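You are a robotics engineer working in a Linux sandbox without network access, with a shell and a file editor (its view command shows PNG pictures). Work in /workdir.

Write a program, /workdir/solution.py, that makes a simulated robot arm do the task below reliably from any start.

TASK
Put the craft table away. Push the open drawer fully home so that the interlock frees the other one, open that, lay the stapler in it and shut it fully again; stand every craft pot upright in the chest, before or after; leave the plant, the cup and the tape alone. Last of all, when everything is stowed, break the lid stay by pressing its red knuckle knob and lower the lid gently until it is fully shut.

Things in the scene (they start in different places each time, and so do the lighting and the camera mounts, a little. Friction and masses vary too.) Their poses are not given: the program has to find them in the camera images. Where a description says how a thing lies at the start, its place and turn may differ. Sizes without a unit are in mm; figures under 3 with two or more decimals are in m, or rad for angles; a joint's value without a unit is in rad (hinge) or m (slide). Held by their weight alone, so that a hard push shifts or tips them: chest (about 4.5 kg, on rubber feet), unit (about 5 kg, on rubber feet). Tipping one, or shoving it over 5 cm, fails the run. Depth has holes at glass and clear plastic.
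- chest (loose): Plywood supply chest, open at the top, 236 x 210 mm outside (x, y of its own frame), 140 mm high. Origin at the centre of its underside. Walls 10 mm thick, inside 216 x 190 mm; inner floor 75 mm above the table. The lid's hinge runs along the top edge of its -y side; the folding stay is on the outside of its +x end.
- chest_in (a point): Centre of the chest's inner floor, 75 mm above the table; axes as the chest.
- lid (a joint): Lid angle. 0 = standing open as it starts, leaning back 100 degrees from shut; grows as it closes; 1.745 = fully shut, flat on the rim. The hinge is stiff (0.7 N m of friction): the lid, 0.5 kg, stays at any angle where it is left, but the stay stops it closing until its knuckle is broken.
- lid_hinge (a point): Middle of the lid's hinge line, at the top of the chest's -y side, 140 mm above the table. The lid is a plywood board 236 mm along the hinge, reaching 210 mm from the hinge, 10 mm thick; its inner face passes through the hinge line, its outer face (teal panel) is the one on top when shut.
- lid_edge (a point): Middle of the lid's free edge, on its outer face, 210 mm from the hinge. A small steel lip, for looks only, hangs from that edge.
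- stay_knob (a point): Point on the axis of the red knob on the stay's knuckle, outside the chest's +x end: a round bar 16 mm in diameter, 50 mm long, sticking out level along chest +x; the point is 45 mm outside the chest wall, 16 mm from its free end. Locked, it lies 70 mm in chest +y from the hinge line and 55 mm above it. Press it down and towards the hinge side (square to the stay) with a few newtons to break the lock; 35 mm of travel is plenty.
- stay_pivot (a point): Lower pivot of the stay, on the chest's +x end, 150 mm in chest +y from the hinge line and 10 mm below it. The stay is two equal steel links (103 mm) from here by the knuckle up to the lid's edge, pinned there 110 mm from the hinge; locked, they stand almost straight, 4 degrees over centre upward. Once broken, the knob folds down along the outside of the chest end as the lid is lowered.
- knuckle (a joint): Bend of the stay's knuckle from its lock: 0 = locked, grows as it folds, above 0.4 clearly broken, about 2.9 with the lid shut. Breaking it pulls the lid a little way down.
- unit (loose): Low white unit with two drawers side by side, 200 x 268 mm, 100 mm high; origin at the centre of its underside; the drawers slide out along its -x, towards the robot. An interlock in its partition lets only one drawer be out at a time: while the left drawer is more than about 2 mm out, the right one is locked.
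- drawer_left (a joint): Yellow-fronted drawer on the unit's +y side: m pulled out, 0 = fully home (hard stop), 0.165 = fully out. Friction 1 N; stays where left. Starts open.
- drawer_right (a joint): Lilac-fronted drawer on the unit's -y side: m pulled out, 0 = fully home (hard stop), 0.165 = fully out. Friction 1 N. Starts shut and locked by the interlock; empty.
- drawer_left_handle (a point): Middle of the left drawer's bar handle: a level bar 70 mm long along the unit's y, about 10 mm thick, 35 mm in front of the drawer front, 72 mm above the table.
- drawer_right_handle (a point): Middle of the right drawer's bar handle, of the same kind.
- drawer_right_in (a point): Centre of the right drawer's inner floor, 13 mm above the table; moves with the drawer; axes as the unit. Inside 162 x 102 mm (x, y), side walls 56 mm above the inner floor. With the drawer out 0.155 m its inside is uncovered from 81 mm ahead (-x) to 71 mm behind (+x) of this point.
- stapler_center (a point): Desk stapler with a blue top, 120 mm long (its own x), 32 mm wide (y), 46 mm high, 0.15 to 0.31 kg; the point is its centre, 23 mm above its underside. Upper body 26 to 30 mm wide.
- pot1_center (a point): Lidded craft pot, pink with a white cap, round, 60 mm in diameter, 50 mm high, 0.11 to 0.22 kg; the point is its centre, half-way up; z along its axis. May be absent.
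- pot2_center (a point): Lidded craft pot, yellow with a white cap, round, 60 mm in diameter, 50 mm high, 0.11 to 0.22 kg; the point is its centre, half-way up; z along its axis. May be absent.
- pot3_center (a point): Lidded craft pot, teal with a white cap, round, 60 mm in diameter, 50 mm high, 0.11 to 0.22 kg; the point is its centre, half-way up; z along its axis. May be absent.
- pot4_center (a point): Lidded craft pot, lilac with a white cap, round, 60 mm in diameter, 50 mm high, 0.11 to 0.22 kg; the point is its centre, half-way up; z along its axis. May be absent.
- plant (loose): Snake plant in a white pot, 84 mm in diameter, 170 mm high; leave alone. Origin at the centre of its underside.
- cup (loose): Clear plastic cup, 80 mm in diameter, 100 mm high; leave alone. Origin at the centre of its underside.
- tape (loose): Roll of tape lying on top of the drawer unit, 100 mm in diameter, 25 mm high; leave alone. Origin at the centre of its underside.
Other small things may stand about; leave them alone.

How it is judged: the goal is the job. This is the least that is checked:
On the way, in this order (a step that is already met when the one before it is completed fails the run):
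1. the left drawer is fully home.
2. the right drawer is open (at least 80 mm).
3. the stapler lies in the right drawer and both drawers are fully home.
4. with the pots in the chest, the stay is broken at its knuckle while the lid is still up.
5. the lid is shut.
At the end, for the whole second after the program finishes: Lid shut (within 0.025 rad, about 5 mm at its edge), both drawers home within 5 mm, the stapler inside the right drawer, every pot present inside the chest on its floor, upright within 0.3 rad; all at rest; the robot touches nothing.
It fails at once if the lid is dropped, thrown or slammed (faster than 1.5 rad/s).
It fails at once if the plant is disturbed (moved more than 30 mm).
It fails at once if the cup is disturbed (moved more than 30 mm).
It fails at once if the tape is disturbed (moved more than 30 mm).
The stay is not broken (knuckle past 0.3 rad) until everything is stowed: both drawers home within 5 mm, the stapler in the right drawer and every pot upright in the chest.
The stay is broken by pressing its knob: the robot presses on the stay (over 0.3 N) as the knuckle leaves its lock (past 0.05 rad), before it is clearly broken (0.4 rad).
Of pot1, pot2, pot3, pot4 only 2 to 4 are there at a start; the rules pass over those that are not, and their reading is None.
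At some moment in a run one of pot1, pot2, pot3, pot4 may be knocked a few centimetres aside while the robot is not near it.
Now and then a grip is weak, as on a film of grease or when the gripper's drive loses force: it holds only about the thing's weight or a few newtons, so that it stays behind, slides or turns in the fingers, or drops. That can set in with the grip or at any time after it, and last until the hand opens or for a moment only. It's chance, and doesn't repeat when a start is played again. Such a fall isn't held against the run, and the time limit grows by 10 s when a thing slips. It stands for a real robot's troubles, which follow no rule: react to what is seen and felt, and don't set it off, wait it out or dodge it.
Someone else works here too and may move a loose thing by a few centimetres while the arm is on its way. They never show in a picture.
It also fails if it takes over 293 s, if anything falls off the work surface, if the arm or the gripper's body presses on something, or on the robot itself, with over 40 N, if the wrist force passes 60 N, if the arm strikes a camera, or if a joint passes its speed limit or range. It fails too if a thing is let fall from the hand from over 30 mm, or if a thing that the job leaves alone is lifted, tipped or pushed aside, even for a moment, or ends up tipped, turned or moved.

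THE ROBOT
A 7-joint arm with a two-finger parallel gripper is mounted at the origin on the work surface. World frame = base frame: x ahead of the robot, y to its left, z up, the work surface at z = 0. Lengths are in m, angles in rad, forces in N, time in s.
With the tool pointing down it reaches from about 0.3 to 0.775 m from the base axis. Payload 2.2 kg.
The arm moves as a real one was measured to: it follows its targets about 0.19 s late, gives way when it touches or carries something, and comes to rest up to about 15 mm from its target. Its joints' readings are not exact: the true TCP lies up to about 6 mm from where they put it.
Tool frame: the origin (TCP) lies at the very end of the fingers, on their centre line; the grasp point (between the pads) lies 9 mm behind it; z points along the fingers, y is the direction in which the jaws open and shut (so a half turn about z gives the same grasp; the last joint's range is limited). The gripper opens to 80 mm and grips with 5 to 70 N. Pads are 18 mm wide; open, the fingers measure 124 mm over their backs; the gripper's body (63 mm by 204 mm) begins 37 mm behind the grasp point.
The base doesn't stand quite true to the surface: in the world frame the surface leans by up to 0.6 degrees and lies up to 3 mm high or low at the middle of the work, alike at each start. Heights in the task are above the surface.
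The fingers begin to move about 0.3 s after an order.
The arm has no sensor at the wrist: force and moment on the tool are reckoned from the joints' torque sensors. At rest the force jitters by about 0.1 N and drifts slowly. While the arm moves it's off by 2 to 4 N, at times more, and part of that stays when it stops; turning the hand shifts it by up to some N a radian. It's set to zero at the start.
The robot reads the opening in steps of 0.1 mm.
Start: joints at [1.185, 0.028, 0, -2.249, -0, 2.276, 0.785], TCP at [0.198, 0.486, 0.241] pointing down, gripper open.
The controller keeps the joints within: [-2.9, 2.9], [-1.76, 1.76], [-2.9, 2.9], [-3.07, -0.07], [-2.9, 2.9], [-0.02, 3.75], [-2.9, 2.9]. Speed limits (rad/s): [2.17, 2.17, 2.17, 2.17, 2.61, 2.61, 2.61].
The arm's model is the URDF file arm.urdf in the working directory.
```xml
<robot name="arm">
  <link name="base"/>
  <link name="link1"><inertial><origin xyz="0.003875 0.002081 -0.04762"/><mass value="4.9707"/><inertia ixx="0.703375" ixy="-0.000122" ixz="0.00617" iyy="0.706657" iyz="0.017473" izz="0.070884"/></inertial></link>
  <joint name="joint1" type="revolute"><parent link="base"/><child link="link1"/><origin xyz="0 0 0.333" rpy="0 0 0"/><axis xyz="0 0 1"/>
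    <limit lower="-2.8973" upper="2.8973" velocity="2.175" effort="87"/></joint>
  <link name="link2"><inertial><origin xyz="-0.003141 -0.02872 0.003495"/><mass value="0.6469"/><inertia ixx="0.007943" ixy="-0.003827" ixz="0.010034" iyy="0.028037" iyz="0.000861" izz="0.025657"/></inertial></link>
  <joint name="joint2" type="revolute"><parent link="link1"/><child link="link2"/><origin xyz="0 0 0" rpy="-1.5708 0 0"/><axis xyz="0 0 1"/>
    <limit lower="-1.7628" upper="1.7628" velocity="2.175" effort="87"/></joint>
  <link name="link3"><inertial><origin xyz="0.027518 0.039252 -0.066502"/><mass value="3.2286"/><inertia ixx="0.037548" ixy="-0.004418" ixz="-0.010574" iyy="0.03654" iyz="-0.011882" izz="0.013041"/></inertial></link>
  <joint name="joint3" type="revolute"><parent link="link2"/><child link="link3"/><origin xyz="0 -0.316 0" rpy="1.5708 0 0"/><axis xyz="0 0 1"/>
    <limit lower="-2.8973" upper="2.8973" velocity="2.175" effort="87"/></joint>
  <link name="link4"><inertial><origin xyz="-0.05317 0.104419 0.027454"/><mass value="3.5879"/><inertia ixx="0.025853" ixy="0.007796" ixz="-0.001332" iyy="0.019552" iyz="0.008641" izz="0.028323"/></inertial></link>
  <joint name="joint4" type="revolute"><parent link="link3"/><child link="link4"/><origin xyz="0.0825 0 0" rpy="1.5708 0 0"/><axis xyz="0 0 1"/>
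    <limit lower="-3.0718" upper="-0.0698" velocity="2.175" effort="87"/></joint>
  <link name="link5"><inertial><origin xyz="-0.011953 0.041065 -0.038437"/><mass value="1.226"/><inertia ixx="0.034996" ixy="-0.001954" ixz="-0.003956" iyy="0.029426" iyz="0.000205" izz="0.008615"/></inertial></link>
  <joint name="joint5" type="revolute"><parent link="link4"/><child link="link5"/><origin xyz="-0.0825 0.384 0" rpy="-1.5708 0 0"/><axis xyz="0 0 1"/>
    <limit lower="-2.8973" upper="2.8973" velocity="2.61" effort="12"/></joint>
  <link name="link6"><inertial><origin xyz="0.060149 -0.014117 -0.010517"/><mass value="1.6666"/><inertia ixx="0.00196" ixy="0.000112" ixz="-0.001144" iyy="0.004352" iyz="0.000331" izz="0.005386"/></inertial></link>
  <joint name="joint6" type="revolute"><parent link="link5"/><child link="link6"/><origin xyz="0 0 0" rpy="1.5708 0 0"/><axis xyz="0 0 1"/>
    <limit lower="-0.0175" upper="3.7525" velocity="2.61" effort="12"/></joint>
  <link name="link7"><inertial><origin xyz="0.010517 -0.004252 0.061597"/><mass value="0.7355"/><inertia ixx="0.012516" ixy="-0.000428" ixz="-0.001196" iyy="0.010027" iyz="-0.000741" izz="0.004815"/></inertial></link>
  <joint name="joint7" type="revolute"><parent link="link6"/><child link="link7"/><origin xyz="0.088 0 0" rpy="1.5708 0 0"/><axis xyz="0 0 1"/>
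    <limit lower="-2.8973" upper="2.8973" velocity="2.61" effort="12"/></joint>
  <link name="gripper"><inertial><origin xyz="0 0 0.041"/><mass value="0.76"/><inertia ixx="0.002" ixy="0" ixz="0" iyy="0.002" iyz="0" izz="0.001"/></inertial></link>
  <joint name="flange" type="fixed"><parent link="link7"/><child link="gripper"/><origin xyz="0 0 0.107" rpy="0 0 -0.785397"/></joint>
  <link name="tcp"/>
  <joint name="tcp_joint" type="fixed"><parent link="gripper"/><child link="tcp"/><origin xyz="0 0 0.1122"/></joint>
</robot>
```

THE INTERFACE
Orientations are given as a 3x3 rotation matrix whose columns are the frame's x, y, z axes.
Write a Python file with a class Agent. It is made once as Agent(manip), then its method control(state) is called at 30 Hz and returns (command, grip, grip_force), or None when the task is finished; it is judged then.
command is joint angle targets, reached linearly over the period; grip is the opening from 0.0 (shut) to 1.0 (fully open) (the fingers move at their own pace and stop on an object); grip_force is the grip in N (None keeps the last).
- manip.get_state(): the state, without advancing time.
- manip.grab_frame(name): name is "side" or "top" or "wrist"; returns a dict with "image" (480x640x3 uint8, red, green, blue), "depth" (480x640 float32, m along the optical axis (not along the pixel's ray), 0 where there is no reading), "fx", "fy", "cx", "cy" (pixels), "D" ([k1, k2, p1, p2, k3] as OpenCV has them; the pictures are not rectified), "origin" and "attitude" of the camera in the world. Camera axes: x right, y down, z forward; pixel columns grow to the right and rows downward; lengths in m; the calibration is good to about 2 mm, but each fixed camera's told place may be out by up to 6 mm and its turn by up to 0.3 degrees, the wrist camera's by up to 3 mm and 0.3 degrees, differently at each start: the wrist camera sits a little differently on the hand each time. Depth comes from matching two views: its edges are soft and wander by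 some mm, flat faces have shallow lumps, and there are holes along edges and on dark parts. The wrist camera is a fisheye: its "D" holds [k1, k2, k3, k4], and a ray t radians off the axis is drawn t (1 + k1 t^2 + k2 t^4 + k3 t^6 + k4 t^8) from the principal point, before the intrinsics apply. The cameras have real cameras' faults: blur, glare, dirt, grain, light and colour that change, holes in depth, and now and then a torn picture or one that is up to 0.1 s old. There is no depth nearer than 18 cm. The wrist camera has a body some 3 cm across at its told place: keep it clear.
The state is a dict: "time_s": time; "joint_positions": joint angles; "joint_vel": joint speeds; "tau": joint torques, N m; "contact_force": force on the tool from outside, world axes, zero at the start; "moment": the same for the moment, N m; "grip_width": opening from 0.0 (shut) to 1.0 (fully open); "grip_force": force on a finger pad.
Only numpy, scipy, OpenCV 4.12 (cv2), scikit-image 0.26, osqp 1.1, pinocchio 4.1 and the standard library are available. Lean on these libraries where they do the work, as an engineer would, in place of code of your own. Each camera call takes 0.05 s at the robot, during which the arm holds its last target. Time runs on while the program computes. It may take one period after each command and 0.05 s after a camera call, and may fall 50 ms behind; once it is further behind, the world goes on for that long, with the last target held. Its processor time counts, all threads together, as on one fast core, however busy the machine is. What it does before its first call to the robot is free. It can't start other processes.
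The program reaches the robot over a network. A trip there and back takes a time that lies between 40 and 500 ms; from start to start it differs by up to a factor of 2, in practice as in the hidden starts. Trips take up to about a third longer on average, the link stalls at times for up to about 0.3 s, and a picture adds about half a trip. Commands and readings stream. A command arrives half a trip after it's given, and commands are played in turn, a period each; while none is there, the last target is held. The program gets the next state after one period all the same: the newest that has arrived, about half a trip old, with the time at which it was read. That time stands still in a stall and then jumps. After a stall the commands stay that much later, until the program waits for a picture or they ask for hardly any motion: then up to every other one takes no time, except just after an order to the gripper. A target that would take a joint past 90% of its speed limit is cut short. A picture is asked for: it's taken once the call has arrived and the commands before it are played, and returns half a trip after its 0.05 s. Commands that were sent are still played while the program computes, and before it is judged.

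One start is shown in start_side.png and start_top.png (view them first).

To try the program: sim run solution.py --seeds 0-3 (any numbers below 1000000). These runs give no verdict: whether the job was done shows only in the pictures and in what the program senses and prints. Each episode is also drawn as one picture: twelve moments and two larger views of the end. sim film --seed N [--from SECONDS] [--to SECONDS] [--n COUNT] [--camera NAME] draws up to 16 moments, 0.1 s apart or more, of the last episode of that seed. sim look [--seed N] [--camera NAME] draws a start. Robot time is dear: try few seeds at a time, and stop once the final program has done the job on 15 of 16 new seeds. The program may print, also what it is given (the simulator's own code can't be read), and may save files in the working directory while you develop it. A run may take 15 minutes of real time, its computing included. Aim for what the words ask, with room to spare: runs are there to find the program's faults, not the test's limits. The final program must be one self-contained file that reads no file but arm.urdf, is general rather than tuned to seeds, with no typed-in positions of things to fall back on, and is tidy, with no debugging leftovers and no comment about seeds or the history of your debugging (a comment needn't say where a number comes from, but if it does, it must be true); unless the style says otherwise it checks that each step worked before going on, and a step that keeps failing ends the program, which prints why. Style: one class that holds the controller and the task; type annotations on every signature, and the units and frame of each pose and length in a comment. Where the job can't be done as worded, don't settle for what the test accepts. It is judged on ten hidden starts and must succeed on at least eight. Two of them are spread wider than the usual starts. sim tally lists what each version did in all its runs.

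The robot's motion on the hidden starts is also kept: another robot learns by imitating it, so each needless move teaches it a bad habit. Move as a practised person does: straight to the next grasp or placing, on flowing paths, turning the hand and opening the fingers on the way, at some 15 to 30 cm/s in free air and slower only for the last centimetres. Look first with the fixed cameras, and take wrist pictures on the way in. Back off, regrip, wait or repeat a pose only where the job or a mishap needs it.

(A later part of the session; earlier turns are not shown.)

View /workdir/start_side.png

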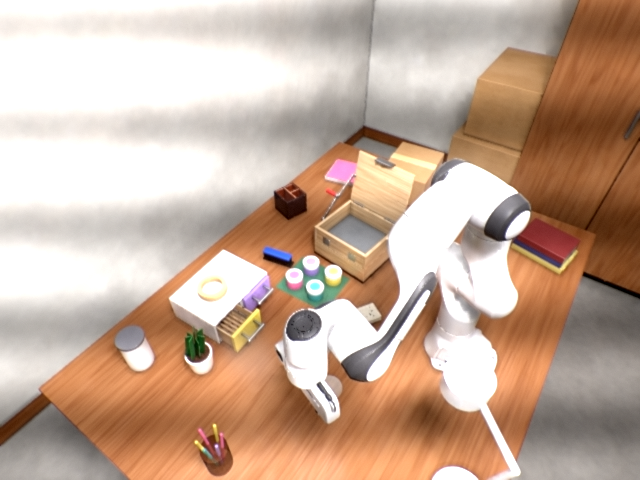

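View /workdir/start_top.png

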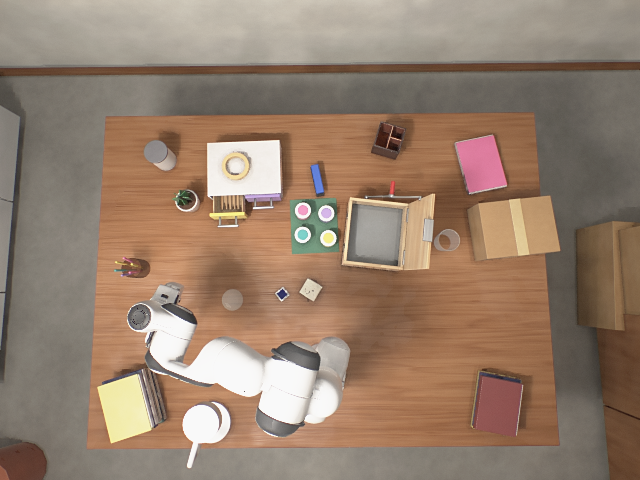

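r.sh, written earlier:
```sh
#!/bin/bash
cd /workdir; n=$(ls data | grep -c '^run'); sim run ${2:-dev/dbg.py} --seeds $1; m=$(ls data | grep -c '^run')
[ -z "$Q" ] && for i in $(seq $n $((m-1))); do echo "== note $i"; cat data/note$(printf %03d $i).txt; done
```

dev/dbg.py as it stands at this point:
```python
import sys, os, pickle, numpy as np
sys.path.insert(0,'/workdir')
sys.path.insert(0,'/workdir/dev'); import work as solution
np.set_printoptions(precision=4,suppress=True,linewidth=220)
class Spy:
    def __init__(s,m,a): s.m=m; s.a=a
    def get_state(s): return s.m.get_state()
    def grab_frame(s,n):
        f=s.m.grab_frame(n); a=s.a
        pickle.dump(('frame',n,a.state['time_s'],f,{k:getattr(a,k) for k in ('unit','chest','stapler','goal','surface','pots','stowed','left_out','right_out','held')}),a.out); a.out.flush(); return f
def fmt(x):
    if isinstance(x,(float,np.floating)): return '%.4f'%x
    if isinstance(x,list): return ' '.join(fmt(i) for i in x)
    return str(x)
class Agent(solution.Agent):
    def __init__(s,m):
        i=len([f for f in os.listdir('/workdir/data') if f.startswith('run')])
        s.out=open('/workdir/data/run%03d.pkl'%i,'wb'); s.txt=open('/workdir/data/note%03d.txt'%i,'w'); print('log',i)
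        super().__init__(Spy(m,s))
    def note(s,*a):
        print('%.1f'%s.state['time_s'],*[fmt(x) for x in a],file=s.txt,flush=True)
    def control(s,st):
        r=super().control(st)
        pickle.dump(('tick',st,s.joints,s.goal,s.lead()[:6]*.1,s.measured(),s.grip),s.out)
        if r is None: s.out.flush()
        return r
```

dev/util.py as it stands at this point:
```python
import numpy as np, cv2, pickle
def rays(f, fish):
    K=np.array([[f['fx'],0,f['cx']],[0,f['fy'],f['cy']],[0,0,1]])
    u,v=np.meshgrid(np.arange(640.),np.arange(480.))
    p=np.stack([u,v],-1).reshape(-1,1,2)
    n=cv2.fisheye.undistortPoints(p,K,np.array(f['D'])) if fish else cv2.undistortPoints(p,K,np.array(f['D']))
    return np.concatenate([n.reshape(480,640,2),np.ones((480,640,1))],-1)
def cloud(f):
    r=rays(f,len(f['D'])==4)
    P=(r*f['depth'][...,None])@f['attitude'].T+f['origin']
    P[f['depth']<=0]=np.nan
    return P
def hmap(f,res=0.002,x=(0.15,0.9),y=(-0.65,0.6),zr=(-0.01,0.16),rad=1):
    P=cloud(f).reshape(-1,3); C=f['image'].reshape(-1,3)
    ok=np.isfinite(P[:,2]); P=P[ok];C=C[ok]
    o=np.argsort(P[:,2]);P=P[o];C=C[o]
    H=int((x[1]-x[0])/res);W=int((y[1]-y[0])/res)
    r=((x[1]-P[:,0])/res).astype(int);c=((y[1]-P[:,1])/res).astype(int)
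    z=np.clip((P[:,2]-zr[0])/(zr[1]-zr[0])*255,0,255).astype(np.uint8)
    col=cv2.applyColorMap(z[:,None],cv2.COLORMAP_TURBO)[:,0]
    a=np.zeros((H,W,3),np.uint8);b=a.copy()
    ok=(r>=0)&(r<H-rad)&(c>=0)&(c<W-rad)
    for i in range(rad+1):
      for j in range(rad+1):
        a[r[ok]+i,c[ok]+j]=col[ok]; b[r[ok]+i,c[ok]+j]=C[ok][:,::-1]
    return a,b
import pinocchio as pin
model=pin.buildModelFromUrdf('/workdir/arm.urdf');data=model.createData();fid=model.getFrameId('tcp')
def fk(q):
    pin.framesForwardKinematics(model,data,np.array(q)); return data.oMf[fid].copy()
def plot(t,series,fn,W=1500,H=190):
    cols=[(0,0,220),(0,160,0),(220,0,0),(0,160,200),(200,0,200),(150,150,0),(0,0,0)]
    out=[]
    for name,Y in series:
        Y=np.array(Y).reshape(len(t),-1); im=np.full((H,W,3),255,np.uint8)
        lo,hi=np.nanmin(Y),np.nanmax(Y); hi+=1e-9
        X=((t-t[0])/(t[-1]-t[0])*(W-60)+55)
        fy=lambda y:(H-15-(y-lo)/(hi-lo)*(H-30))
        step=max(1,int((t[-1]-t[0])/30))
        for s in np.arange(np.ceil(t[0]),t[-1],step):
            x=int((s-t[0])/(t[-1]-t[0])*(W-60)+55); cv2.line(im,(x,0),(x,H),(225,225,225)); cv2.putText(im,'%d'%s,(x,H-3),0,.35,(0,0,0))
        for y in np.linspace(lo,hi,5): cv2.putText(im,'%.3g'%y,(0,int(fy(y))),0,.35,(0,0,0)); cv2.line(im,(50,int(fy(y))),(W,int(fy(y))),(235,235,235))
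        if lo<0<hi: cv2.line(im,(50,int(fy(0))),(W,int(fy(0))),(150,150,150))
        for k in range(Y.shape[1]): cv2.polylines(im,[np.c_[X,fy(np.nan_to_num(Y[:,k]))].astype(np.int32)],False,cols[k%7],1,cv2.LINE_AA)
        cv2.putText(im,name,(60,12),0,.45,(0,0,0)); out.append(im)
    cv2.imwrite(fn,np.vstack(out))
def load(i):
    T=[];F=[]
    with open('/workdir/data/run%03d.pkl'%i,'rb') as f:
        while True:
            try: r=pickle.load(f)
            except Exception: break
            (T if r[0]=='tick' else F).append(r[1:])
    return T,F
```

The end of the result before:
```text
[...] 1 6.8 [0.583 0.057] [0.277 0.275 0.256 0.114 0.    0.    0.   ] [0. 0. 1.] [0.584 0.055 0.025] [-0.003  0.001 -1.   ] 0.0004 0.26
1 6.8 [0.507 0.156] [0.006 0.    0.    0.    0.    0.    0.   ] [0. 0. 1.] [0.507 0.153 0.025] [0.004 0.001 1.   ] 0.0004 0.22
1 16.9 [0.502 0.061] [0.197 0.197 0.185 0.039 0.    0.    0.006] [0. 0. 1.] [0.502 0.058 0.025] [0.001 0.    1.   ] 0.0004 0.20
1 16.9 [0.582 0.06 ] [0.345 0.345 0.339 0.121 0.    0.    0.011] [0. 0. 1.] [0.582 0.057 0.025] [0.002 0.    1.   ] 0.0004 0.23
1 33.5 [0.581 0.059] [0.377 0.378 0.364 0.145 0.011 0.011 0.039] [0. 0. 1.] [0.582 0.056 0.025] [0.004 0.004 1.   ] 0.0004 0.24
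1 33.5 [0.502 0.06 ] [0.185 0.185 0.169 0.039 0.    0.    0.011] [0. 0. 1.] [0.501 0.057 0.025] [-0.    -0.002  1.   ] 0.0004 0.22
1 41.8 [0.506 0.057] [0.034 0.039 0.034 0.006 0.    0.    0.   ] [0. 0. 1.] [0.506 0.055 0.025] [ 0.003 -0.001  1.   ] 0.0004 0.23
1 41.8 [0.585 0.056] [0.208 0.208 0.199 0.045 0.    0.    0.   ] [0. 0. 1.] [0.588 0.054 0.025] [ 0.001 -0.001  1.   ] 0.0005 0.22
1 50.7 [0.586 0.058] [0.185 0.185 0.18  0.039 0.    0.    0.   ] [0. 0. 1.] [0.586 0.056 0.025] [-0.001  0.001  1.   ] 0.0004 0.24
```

```bash
cd /workdir; python3 - <<'E'
s=open('dev/dbg.py').read()
s=s.replace("""        s.out=open('/workdir/data/run%03d.pkl'%i,'wb');""","""        while True:
            try: s.out=open('/workdir/data/run%03d.pkl'%i,'xb'); break
            except FileExistsError: i+=1
        pass;""")
open('dev/dbg.py','w').write(s)
E
time dev/r.sh 2-5
```

```text
seed 2: ran (67.0 s, 0.71 s of it while the program computed)
  peaks (forces smoothed over 0.04 s; joint_speed as a share of its limit): {'wrist_N': 16.56, 'joint_speed': 0.68}; upsets: ['chest was moved 19 mm at 32.5 s', 'pot3 knocked at 49.6 s']
  printed:
    log 4
    The table is put away.
seed 3: ran (65.41 s, 0.93 s of it while the program computed)
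  peaks (forces smoothed over 0.04 s; joint_speed as a share of its limit): {'wrist_N': 19.24, 'joint_speed': 0.6}; upsets: ['chest was moved 25 mm at 30.7 s', 'pot3 knocked at 31.0 s']
  printed:
    log 3
    55.0 s, lowering the lid: the hand met something
    57.9 s, lowering the lid: the hand met something
    60.8 s, lowering the lid: the hand met something
    63.9 s, lowering the lid: the hand met something
    Giving up: lowering the lid went wrong 4 times
seed 4: ran (75.43 s, 0.78 s of it while the program computed)
  peaks (forces smoothed over 0.04 s; joint_speed as a share of its limit): {'wrist_N': 15.96, 'joint_speed': 0.56}
  printed:
    log 2
    The table is put away.
seed 5: ran (74.21 s, 1.04 s of it while the program computed)
  peaks (forces smoothed over 0.04 s; joint_speed as a share of its limit): {'wrist_N': 18.27, 'joint_speed': 0.67}; upsets: ['pot4 knocked at 52.2 s']
  printed:
    log 5
    The table is put away.
seed 2 drawn, picture: /workdir/pics/film_19_2.png
seed 3 drawn, picture: /workdir/pics/film_19_3.png
seed 4 drawn, picture: /workdir/pics/film_19_4.png
seed 5 drawn, picture: /workdir/pics/film_19_5.png
4 run
== note 2
0.0 STEP finding the things
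0.0 unit [ 0.6175  0.3221 -0.0407] 0.7865
0.0 chest [ 0.4838 -0.2501 -0.1323] 0.4756
0.0 stapler [ 0.6743 -0.0449  0.0576] 0.7684
0.0 survey [ 0.6149  0.3216 -0.0807] [ 0.4845 -0.2496 -0.1424] [ 0.6749 -0.0456  0.0704] 0.1172 [0.5414 0.02  ] [0.4539 0.0219] [ 0.5537 -0.0604] [ 0.4486 -0.0734]
0.9 STEP shutting the left drawer
2.4 handle [ 0.3666  0.4024 -0.0877] 0.7959
2.4 unit [ 0.6232  0.3144 -0.103 ] 0.2467
2.4 pots [0.5414 0.02  ] [0.4539 0.0219] [ 0.5537 -0.0604] [ 0.4486 -0.0734]
5.7 push 0.0136 7.0541 [-0.0008 -0.0013  0.0018  0.0021 -0.0128 -0.0033]
5.7 STEP opening the right drawer
8.1 hook [-0.0013 -0.0012  0.0069 -0.0012 -0.0028 -0.0008]
10.1 push 0.0141 6.6718 [ 0.001  -0.0003 -0.0023 -0.0052  0.002   0.0024]
10.1 STEP stowing the stapler
12.8 pots [0.5551 0.0143] [0.4539 0.0219] [ 0.5537 -0.0604] [ 0.4486 -0.0734]
12.8 stapler [ 0.6854 -0.0507  0.0416] 0.8466
12.8 grasp [ 0.6854 -0.0507  0.023   0.0416  0.      0.    ]
15.6 held 0.0293 34.9783 [-0.0004  0.0002  0.0011 -0.0004 -0.0001  0.0008]
18.3 unit [ 0.6257  0.3121 -0.1026] 0.2841
20.5 down [ 0.435   0.2659  0.036  -0.1026  0.      0.    ] [-0.0026 -0.0028  0.0078 -0.0041 -0.0087 -0.0058]
21.1 STEP shutting the right drawer
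24.9 push 0.0114 4.9292 [ 0.0015 -0.001   0.0016  0.002  -0.0107 -0.0085]
24.9 STEP filling the chest
24.9 STEP stowing a pot
26.9 pots [ 0.5585 -0.0678] [0.5493 0.014 ] [0.4614 0.0171] [ 0.4486 -0.0734]
26.9 grasp [0.4614 0.0171 0.029  0.8283 0.     0.    ]
29.4 held 0.0586 34.9652 [ 0.0006 -0.0001  0.0001 -0.0011  0.001  -0.    ]
31.7 chest [ 0.4912 -0.2557 -0.18  ] 0.4178
31.7 stowed 
33.6 down [ 0.4827 -0.3029  0.104   1.3907  0.      0.    ] [-0.0018  0.0022  0.0081  0.001   0.004   0.0061]
34.1 STEP stowing a pot
35.7 pots [ 0.5594 -0.0702] [ 0.4536 -0.0767] [0.5504 0.0112]
35.7 grasp [ 0.4536 -0.0767  0.029   1.3907  0.      0.    ]
37.6 glance [ 0.4828 -0.2523 -0.1609] 0.4852
37.6 stowed [-0.0042 -0.0474]
38.5 held 0.0586 34.9820 [ 0.0005 -0.0003 -0.0001 -0.0019  0.0013 -0.0005]
40.4 chest [ 0.4908 -0.2555 -0.1815] 0.3939
40.4 stowed [-0.0042 -0.0474]
42.1 down [ 0.4884 -0.2022  0.104   1.3892  0.      0.    ] [-0.0023  0.0011  0.0084  0.0008  0.0009  0.0063]
42.6 STEP stowing a pot
44.0 pots [ 0.5609 -0.0668] [0.5525 0.0142]
44.0 grasp [ 0.5609 -0.0668  0.029   0.9167  0.      0.    ]
45.7 glance [ 0.4826 -0.2527 -0.1647] 0.4646
45.7 stowed [-0.0022 -0.0455] [-0.0133  0.0543]
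46.5 held 0.0586 34.9538 [ 0.0003 -0.0003  0.0005 -0.0008  0.001  -0.0007]
48.5 chest [ 0.4913 -0.2555 -0.178 ] 0.2938
48.5 stowed [ 0.0011 -0.048 ] [-0.0133  0.0543]
50.4 down [ 0.556  -0.2346  0.104   0.0203  0.      0.    ] [-0.0018  0.0012  0.008  -0.0006 -0.0023  0.0024]
51.0 STEP stowing a pot
52.6 pots [0.5522 0.0151]
52.6 grasp [ 0.5522  0.0151  0.029  -0.1758  0.      0.    ]
54.4 glance [ 0.4831 -0.2525 -0.1673] 0.4668
54.4 stowed [0.0569 0.0321] [-0.0123  0.0533] [-0.0006 -0.0477]
55.1 held 0.0586 34.9932 [-0.0001 -0.0008  0.0002 -0.0005 -0.001  -0.0022]
57.3 chest [ 0.4922 -0.2559 -0.181 ] 0.2353
57.3 stowed [0.0585 0.0311] [-0.0003 -0.0487] [-0.0123  0.0533]
59.5 down [ 0.43   -0.2404  0.104  -0.1789  0.      0.    ] [-0.0025  0.0019  0.0081 -0.0011 -0.006   0.0009]
61.9 chest [ 0.4927 -0.2554 -0.1806] 0.4239
61.9 stowed [0.0562 0.0308] [-0.0029 -0.0475] [-0.0663  0.0065] [-0.0131  0.0521]
61.9 STEP breaking the stay
65.3 pressed [-0.0025  0.0073  0.0121 -0.0041  0.0054 -0.0011]
66.6 chest [ 0.4942 -0.2541 -0.1803] 0.4474
66.6 stowed [0.0565 0.0306] [-0.0663  0.0061] [-0.0025 -0.048 ] [-0.0125  0.0517]
66.6 knob 179 0.1739
66.6 STEP lowering the lid
72.5 push 0.0172 11.8700 [ 0.0005 -0.0022  0.0042 -0.0022  0.0007 -0.0046]
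73.7 lid 3103 0.1505
== note 3
0.0 STEP finding the things
0.0 unit [ 0.6255  0.2615 -0.0398] 0.7742
0.0 chest [ 0.3756 -0.2318  0.0257] 0.4458
0.0 stapler [ 0.7146 -0.0592  0.2109] 0.7525
0.0 survey [ 0.623   0.2622 -0.0669] [ 0.3748 -0.2299  0.0331] [ 0.7146 -0.06    0.216 ] 0.1109 [ 0.5739 -0.0876] [ 0.5919 -0.0047]
1.1 STEP shutting the left drawer
2.8 handle [ 0.3789  0.3453 -0.0849] 0.7897
2.8 unit [ 0.629   0.2581 -0.0967] 0.2995
2.8 pots [ 0.5739 -0.0876] [ 0.5919 -0.0047]
5.7 push 0.0131 6.8961 [-0.0002 -0.0017  0.0012  0.0007 -0.0151 -0.0104]
5.7 STEP opening the right drawer
7.9 hook [-0.0013 -0.0013  0.0076  0.002  -0.0013 -0.0017]
10.0 push 0.0135 7.8966 [ 0.0005 -0.0003 -0.0023 -0.0079  0.0054  0.0057]
10.0 STEP stowing the stapler
12.6 pots [ 0.6031 -0.0088] [ 0.5739 -0.0876]
12.6 stapler [ 0.7227 -0.0631  0.1941] 0.8461
12.6 grasp [ 0.7227 -0.0631  0.023   0.1941  0.      0.    ]
15.2 held 0.0295 34.9797 [-0.0005  0.0002  0.0013 -0.0005  0.0003  0.0008]
18.0 unit [ 0.6329  0.2559 -0.0972] 0.3000
20.1 down [ 0.4424  0.2087  0.036  -0.0972  0.      0.    ] [-0.0019 -0.002   0.0083 -0.0021 -0.0066 -0.0028]
20.6 STEP shutting the right drawer
24.5 push 0.0133 6.4491 [-0.0003 -0.0003  0.0015  0.0023 -0.015  -0.0094]
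24.5 STEP filling the chest
24.5 STEP stowing a pot
26.7 pots [ 0.5979 -0.0082] [ 0.5756 -0.0906]
26.7 grasp [ 0.5979 -0.0082  0.029   1.6038  0.      0.    ]
29.0 held 0.0590 34.9991 [ 0.0001  0.      0.0006 -0.0034  0.0032 -0.0008]
31.4 chest [ 0.366  -0.2108 -0.0013] 0.3649
31.4 stowed 
33.2 down [ 0.3659 -0.2588  0.104   1.5695  0.      0.    ] [-0.0013  0.0017  0.0078 -0.0012  0.0026  0.0052]
33.8 STEP stowing a pot
35.6 pots [ 0.5583 -0.0213]
35.6 grasp [ 0.5583 -0.0213  0.029   1.1695  0.      0.    ]
37.5 glance [ 0.3619 -0.2102  0.0062] 0.3927
37.5 stowed [ 0.0012 -0.0452]
38.4 held 0.0589 34.9695 [ 0.0005 -0.0004  0.0004 -0.0016 -0.0001 -0.0015]
40.6 chest [ 0.3649 -0.2102 -0.0054] 0.3912
40.6 stowed [ 0.0012 -0.0452]
42.3 down [ 0.3532 -0.1582  0.104   1.5653  0.      0.    ] [-0.0021  0.0012  0.0081 -0.0014  0.001   0.0041]
44.1 chest [ 0.3664 -0.2087 -0.0038] 0.5128
44.1 stowed [-0.0016 -0.048 ] [-0.0129  0.0511]
44.1 STEP breaking the stay
47.3 pressed [-0.0006  0.0037  0.0127 -0.0069 -0.002  -0.0088]
48.6 chest [ 0.3673 -0.2082 -0.0025] 0.5030
48.6 stowed [-0.0015 -0.0472] [-0.0123  0.052 ]
48.6 knob 175 0.1749
48.6 STEP lowering the lid
54.4 push 0.0136 17.8765 [ 0.0003  0.      0.0006 -0.0015  0.0006 -0.0054]
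55.0 STEP lowering the lid
57.3 push 0.0135 18.1204 [-0.0002 -0.001   0.0005 -0.0028  0.0008 -0.0056]
57.9 STEP lowering the lid
60.2 push 0.0135 16.9853 [-0.0001 -0.0008  0.0005 -0.0011 -0.0008 -0.0043]
60.8 STEP lowering the lid
63.1 push 0.0136 14.0977 [-0.0002 -0.001   0.0006 -0.0013 -0.0002 -0.0035]
== note 4
0.0 STEP finding the things
0.0 unit [ 0.6588  0.3134 -0.1231] 0.8072
0.0 chest [ 0.4477 -0.2478 -0.1295] 0.3991
0.0 stapler [ 0.7097  0.0552 -0.0826] 0.6605
0.0 survey [ 0.6589  0.3133 -0.1215] [ 0.4477 -0.2493 -0.138 ] [ 0.7114  0.0535 -0.0672] 0.0670 [0.5729 0.0313] [0.4897 0.1285] [0.4756 0.0351]
0.9 STEP shutting the left drawer
2.7 handle [ 0.4541  0.391  -0.1245] 0.7903
2.7 unit [ 0.6561  0.3036 -0.1145] 0.5276
2.7 pots [0.5729 0.0313] [0.4897 0.1285] [0.4756 0.0351]
5.6 push 0.0108 9.2983 [ 0.0018 -0.0035  0.0008 -0.0023 -0.0135 -0.0084]
5.6 STEP opening the right drawer
7.9 hook [-0.0014 -0.0014  0.0066  0.0016 -0.0021 -0.0021]
10.0 push 0.0129 7.7395 [-0.      0.0006 -0.0022 -0.0065  0.0052  0.0059]
10.0 STEP stowing the stapler
12.4 pots [0.5729 0.0313] [0.4897 0.1285] [0.4756 0.0351]
12.4 stapler [ 0.708   0.0423 -0.0383] 0.8468
12.4 grasp [ 0.708   0.0423  0.023  -0.0383  0.      0.    ]
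15.1 held 0.0294 34.9937 [-0.0007  0.      0.0011 -0.0005 -0.001   0.0005]
17.6 unit [ 0.66    0.3008 -0.1129] 0.3164
19.9 down [ 0.4688  0.2565  0.036  -0.1129  0.      0.    ] [-0.0022 -0.0023  0.008  -0.0038 -0.0061 -0.0039]
20.5 STEP shutting the right drawer
24.4 push 0.0145 5.9102 [-0.0016 -0.0014  0.0017  0.0002 -0.0144 -0.0101]
24.4 STEP filling the chest
24.4 STEP stowing a pot
26.3 pots [0.4877 0.1176] [0.4635 0.0308] [0.5729 0.0313]
26.3 grasp [0.4877 0.1176 0.029  1.5327 0.     0.    ]
28.7 held 0.0588 34.9834 [ 0.0006 -0.0003  0.0002 -0.0018 -0.001  -0.0012]
31.3 chest [ 0.4428 -0.2576 -0.1779] 0.4154
31.3 stowed 
33.3 down [ 0.4343 -0.3048  0.104   1.3928  0.      0.    ] [-0.0016  0.002   0.0085  0.0001  0.0032  0.0064]
33.9 STEP stowing a pot
35.9 pots [0.5687 0.0184] [0.4716 0.0269]
35.9 grasp [0.4716 0.0269 0.029  0.8928 0.     0.    ]
37.8 glance [ 0.4664 -0.2587 -0.161 ] 0.4969
37.8 stowed [-0.0204 -0.0412]
38.7 held 0.0589 34.9688 [ 0.0005 -0.0005  0.0005  0.0007  0.0003 -0.0005]
41.0 chest [ 0.4583 -0.2671 -0.1841] 0.3958
41.0 stowed [-0.0204 -0.0412]
42.6 down [ 0.456  -0.2138  0.104   1.3866  0.      0.    ] [-0.0019  0.0011  0.0078 -0.0003  0.0006  0.0058]
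43.1 STEP stowing a pot
45.1 pots [0.5693 0.0224]
45.1 grasp [0.5693 0.0224 0.029  0.0141 0.     0.    ]
46.9 glance [ 0.4647 -0.2593 -0.1333] 0.4671
46.9 stowed [-0.0192 -0.0385] [-0.011  0.052]
47.7 held 0.0590 34.9917 [-0.     -0.0008  0.0004  0.0004 -0.0007 -0.0018]
50.0 chest [ 0.4565 -0.2652 -0.1749] 0.3115
50.0 stowed [-0.0192 -0.0385] [-0.011  0.052]
51.7 down [ 0.5212 -0.2441  0.104   0.0233  0.      0.    ] [-0.0019  0.001   0.0071  0.0007 -0.0047  0.0011]
53.8 chest [ 0.4605 -0.2656 -0.1773] 0.4960
53.8 stowed [0.0565 0.0288] [-0.0521 -0.0109] [-0.0124  0.0502]
53.8 STEP breaking the stay
57.2 pressed [-0.0014  0.0058  0.0124 -0.0052  0.0029 -0.002 ]
58.5 chest [ 0.4619 -0.2646 -0.1827] 0.4779
58.5 stowed [0.0569 0.0296] [-0.0516 -0.0109] [-0.0119  0.0506]
58.5 knob 184 0.1746
58.5 STEP lowering the lid
64.4 push 0.0164 14.2671 [ 0.      0.0003  0.0034 -0.0005  0.0011 -0.0038]
65.4 lid 3237 0.1507
== note 5
0.0 STEP finding the things
0.0 unit [ 0.61    0.231  -0.1087] 0.8041
0.0 chest [ 0.3791 -0.2621 -0.0918] 0.4510
0.0 stapler [ 0.649  -0.0892 -0.4274] 0.8619
0.0 survey [ 0.6094  0.231  -0.1143] [ 0.3789 -0.2604 -0.0828] [ 0.648  -0.0886 -0.4306] 0.0880 [0.5383 0.0037] [ 0.423  -0.0646] [0.4333 0.0132] [ 0.52   -0.0926]
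1.2 STEP shutting the left drawer
2.9 handle [ 0.3939  0.3143 -0.1183] 0.7975
2.9 unit [ 0.6153  0.2237 -0.119 ] 0.5261
2.9 pots [0.5383 0.0037] [ 0.423  -0.0646] [0.4333 0.0132] [ 0.52   -0.0926]
5.9 push 0.0146 7.3051 [-0.0018 -0.0021  0.0012  0.0006 -0.0163 -0.0121]
5.9 STEP opening the right drawer
8.1 hook [-0.0012 -0.0011  0.0073  0.0026 -0.0013 -0.0022]
10.1 push 0.0129 11.0126 [-0.      0.0003 -0.0016 -0.0069  0.0046  0.0051]
10.1 STEP stowing the stapler
12.6 pots [ 0.554  -0.0011] [ 0.423  -0.0646] [0.4333 0.0132] [ 0.52   -0.0926]
12.6 stapler [ 0.6568 -0.1005 -0.4361] 0.8479
12.6 grasp [ 0.6568 -0.1005  0.023  -0.4361  0.      0.    ]
15.3 held 0.0294 34.9971 [-0.0005  0.0003  0.0009 -0.0006 -0.0014  0.0002]
17.9 unit [ 0.6194  0.2212 -0.1196] 0.2994
19.8 down [ 0.4279  0.1782  0.036  -0.1196  0.      0.    ] [-0.002  -0.0019  0.0078 -0.0021 -0.007  -0.0026]
20.3 STEP shutting the right drawer
24.2 push 0.0144 8.9436 [-0.0014 -0.0001  0.0012  0.0014 -0.0165 -0.0092]
24.2 STEP filling the chest
24.2 STEP stowing a pot
26.1 pots [ 0.5436 -0.0018] [0.4386 0.0125] [ 0.423  -0.0646] [ 0.52   -0.0926]
26.1 grasp [0.4386 0.0125 0.029  1.4879 0.     0.    ]
28.6 held 0.0590 34.9866 [ 0.0006  0.0001 -0.0001 -0.002   0.0003 -0.0004]
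30.9 chest [ 0.3826 -0.2653 -0.1082] 0.4044
30.9 stowed 
32.8 down [ 0.3774 -0.313   0.104   1.4626  0.      0.    ] [-0.0016  0.0023  0.0072 -0.0005  0.0032  0.0066]
33.3 STEP stowing a pot
35.0 pots [ 0.5447 -0.0042] [ 0.425  -0.0699] [ 0.5224 -0.0974]
35.0 grasp [ 0.425  -0.0699  0.029   1.7626  0.      0.    ]
36.7 glance [ 0.3785 -0.2611 -0.1025] 0.4146
36.7 stowed [ 0.0007 -0.0444]
37.5 held 0.0589 34.9946 [ 0.0004 -0.0003 -0.0003 -0.0016  0.001   0.0002]
39.4 chest [ 0.3818 -0.2652 -0.1138] 0.3833
39.4 stowed [ 0.0007 -0.0444]
41.3 down [ 0.3758 -0.2122  0.104   1.457   0.      0.    ] [-0.0019  0.0015  0.0073 -0.0013  0.0011  0.0048]
41.7 STEP stowing a pot
43.4 pots [ 0.5285 -0.0999] [ 0.5497 -0.0037]
43.4 grasp [ 0.5285 -0.0999  0.029   0.4845  0.      0.    ]
45.0 glance [ 0.3776 -0.2598 -0.0629] 0.3514
45.0 stowed [-0.0086  0.0526] [ 0.0007 -0.0474]
45.8 held 0.0586 34.9447 [ 0.0003 -0.0004  0.0004  0.0034  0.0007 -0.0003]
47.8 chest [ 0.3836 -0.2665 -0.114 ] 0.2608
47.8 stowed [ 0.0022 -0.0487] [-0.0086  0.0526]
49.5 down [ 0.4468 -0.2415  0.104   0.0842  0.      0.    ] [-0.0019  0.0011  0.0065  0.0011 -0.0052  0.0012]
50.0 STEP stowing a pot
51.8 pots [0.5472 0.0002]
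51.8 grasp [0.5472 0.0002 0.029  0.8881 0.     0.    ]
53.5 glance [ 0.3789 -0.2615 -0.0632] 0.3811
53.5 stowed [ 0.0011 -0.0452] [0.0607 0.0306] [0.0012 0.0231]
54.4 held 0.0587 34.9554 [ 0.0004 -0.0005  0.0004 -0.0014 -0.0004 -0.0015]
56.9 chest [ 0.3838 -0.2676 -0.1124] 0.2259
56.9 stowed [ 0.0011 -0.0483] [0.0624 0.0293] [0.0012 0.0231]
58.9 down [ 0.3207 -0.2564  0.104  -0.1103  0.      0.    ] [-0.0019  0.0022  0.0084 -0.0006 -0.0035  0.0003]
61.3 chest [ 0.3838 -0.2648 -0.1101] 0.4155
61.3 stowed [-0.0655  0.0067] [-0.0016 -0.0469] [0.0589 0.0295] [-0.0005  0.0227]
61.3 STEP breaking the stay
64.4 pressed [-0.0005  0.0045  0.0128 -0.0068 -0.0006 -0.0079]
65.7 chest [ 0.3852 -0.263  -0.1116] 0.4581
65.7 stowed [-0.001  -0.0477] [-0.0651  0.0062] [0.0597 0.0287] [-0.0002  0.0222]
65.7 knob 174 0.1743
65.7 STEP lowering the lid
71.5 push 0.0158 15.5038 [ 0.0001 -0.0022  0.0028 -0.0036 -0.0001 -0.0062]
72.6 lid 3159 0.1503

real	4m1.635s
user	0m0.109s
sys	0m0.073s
```

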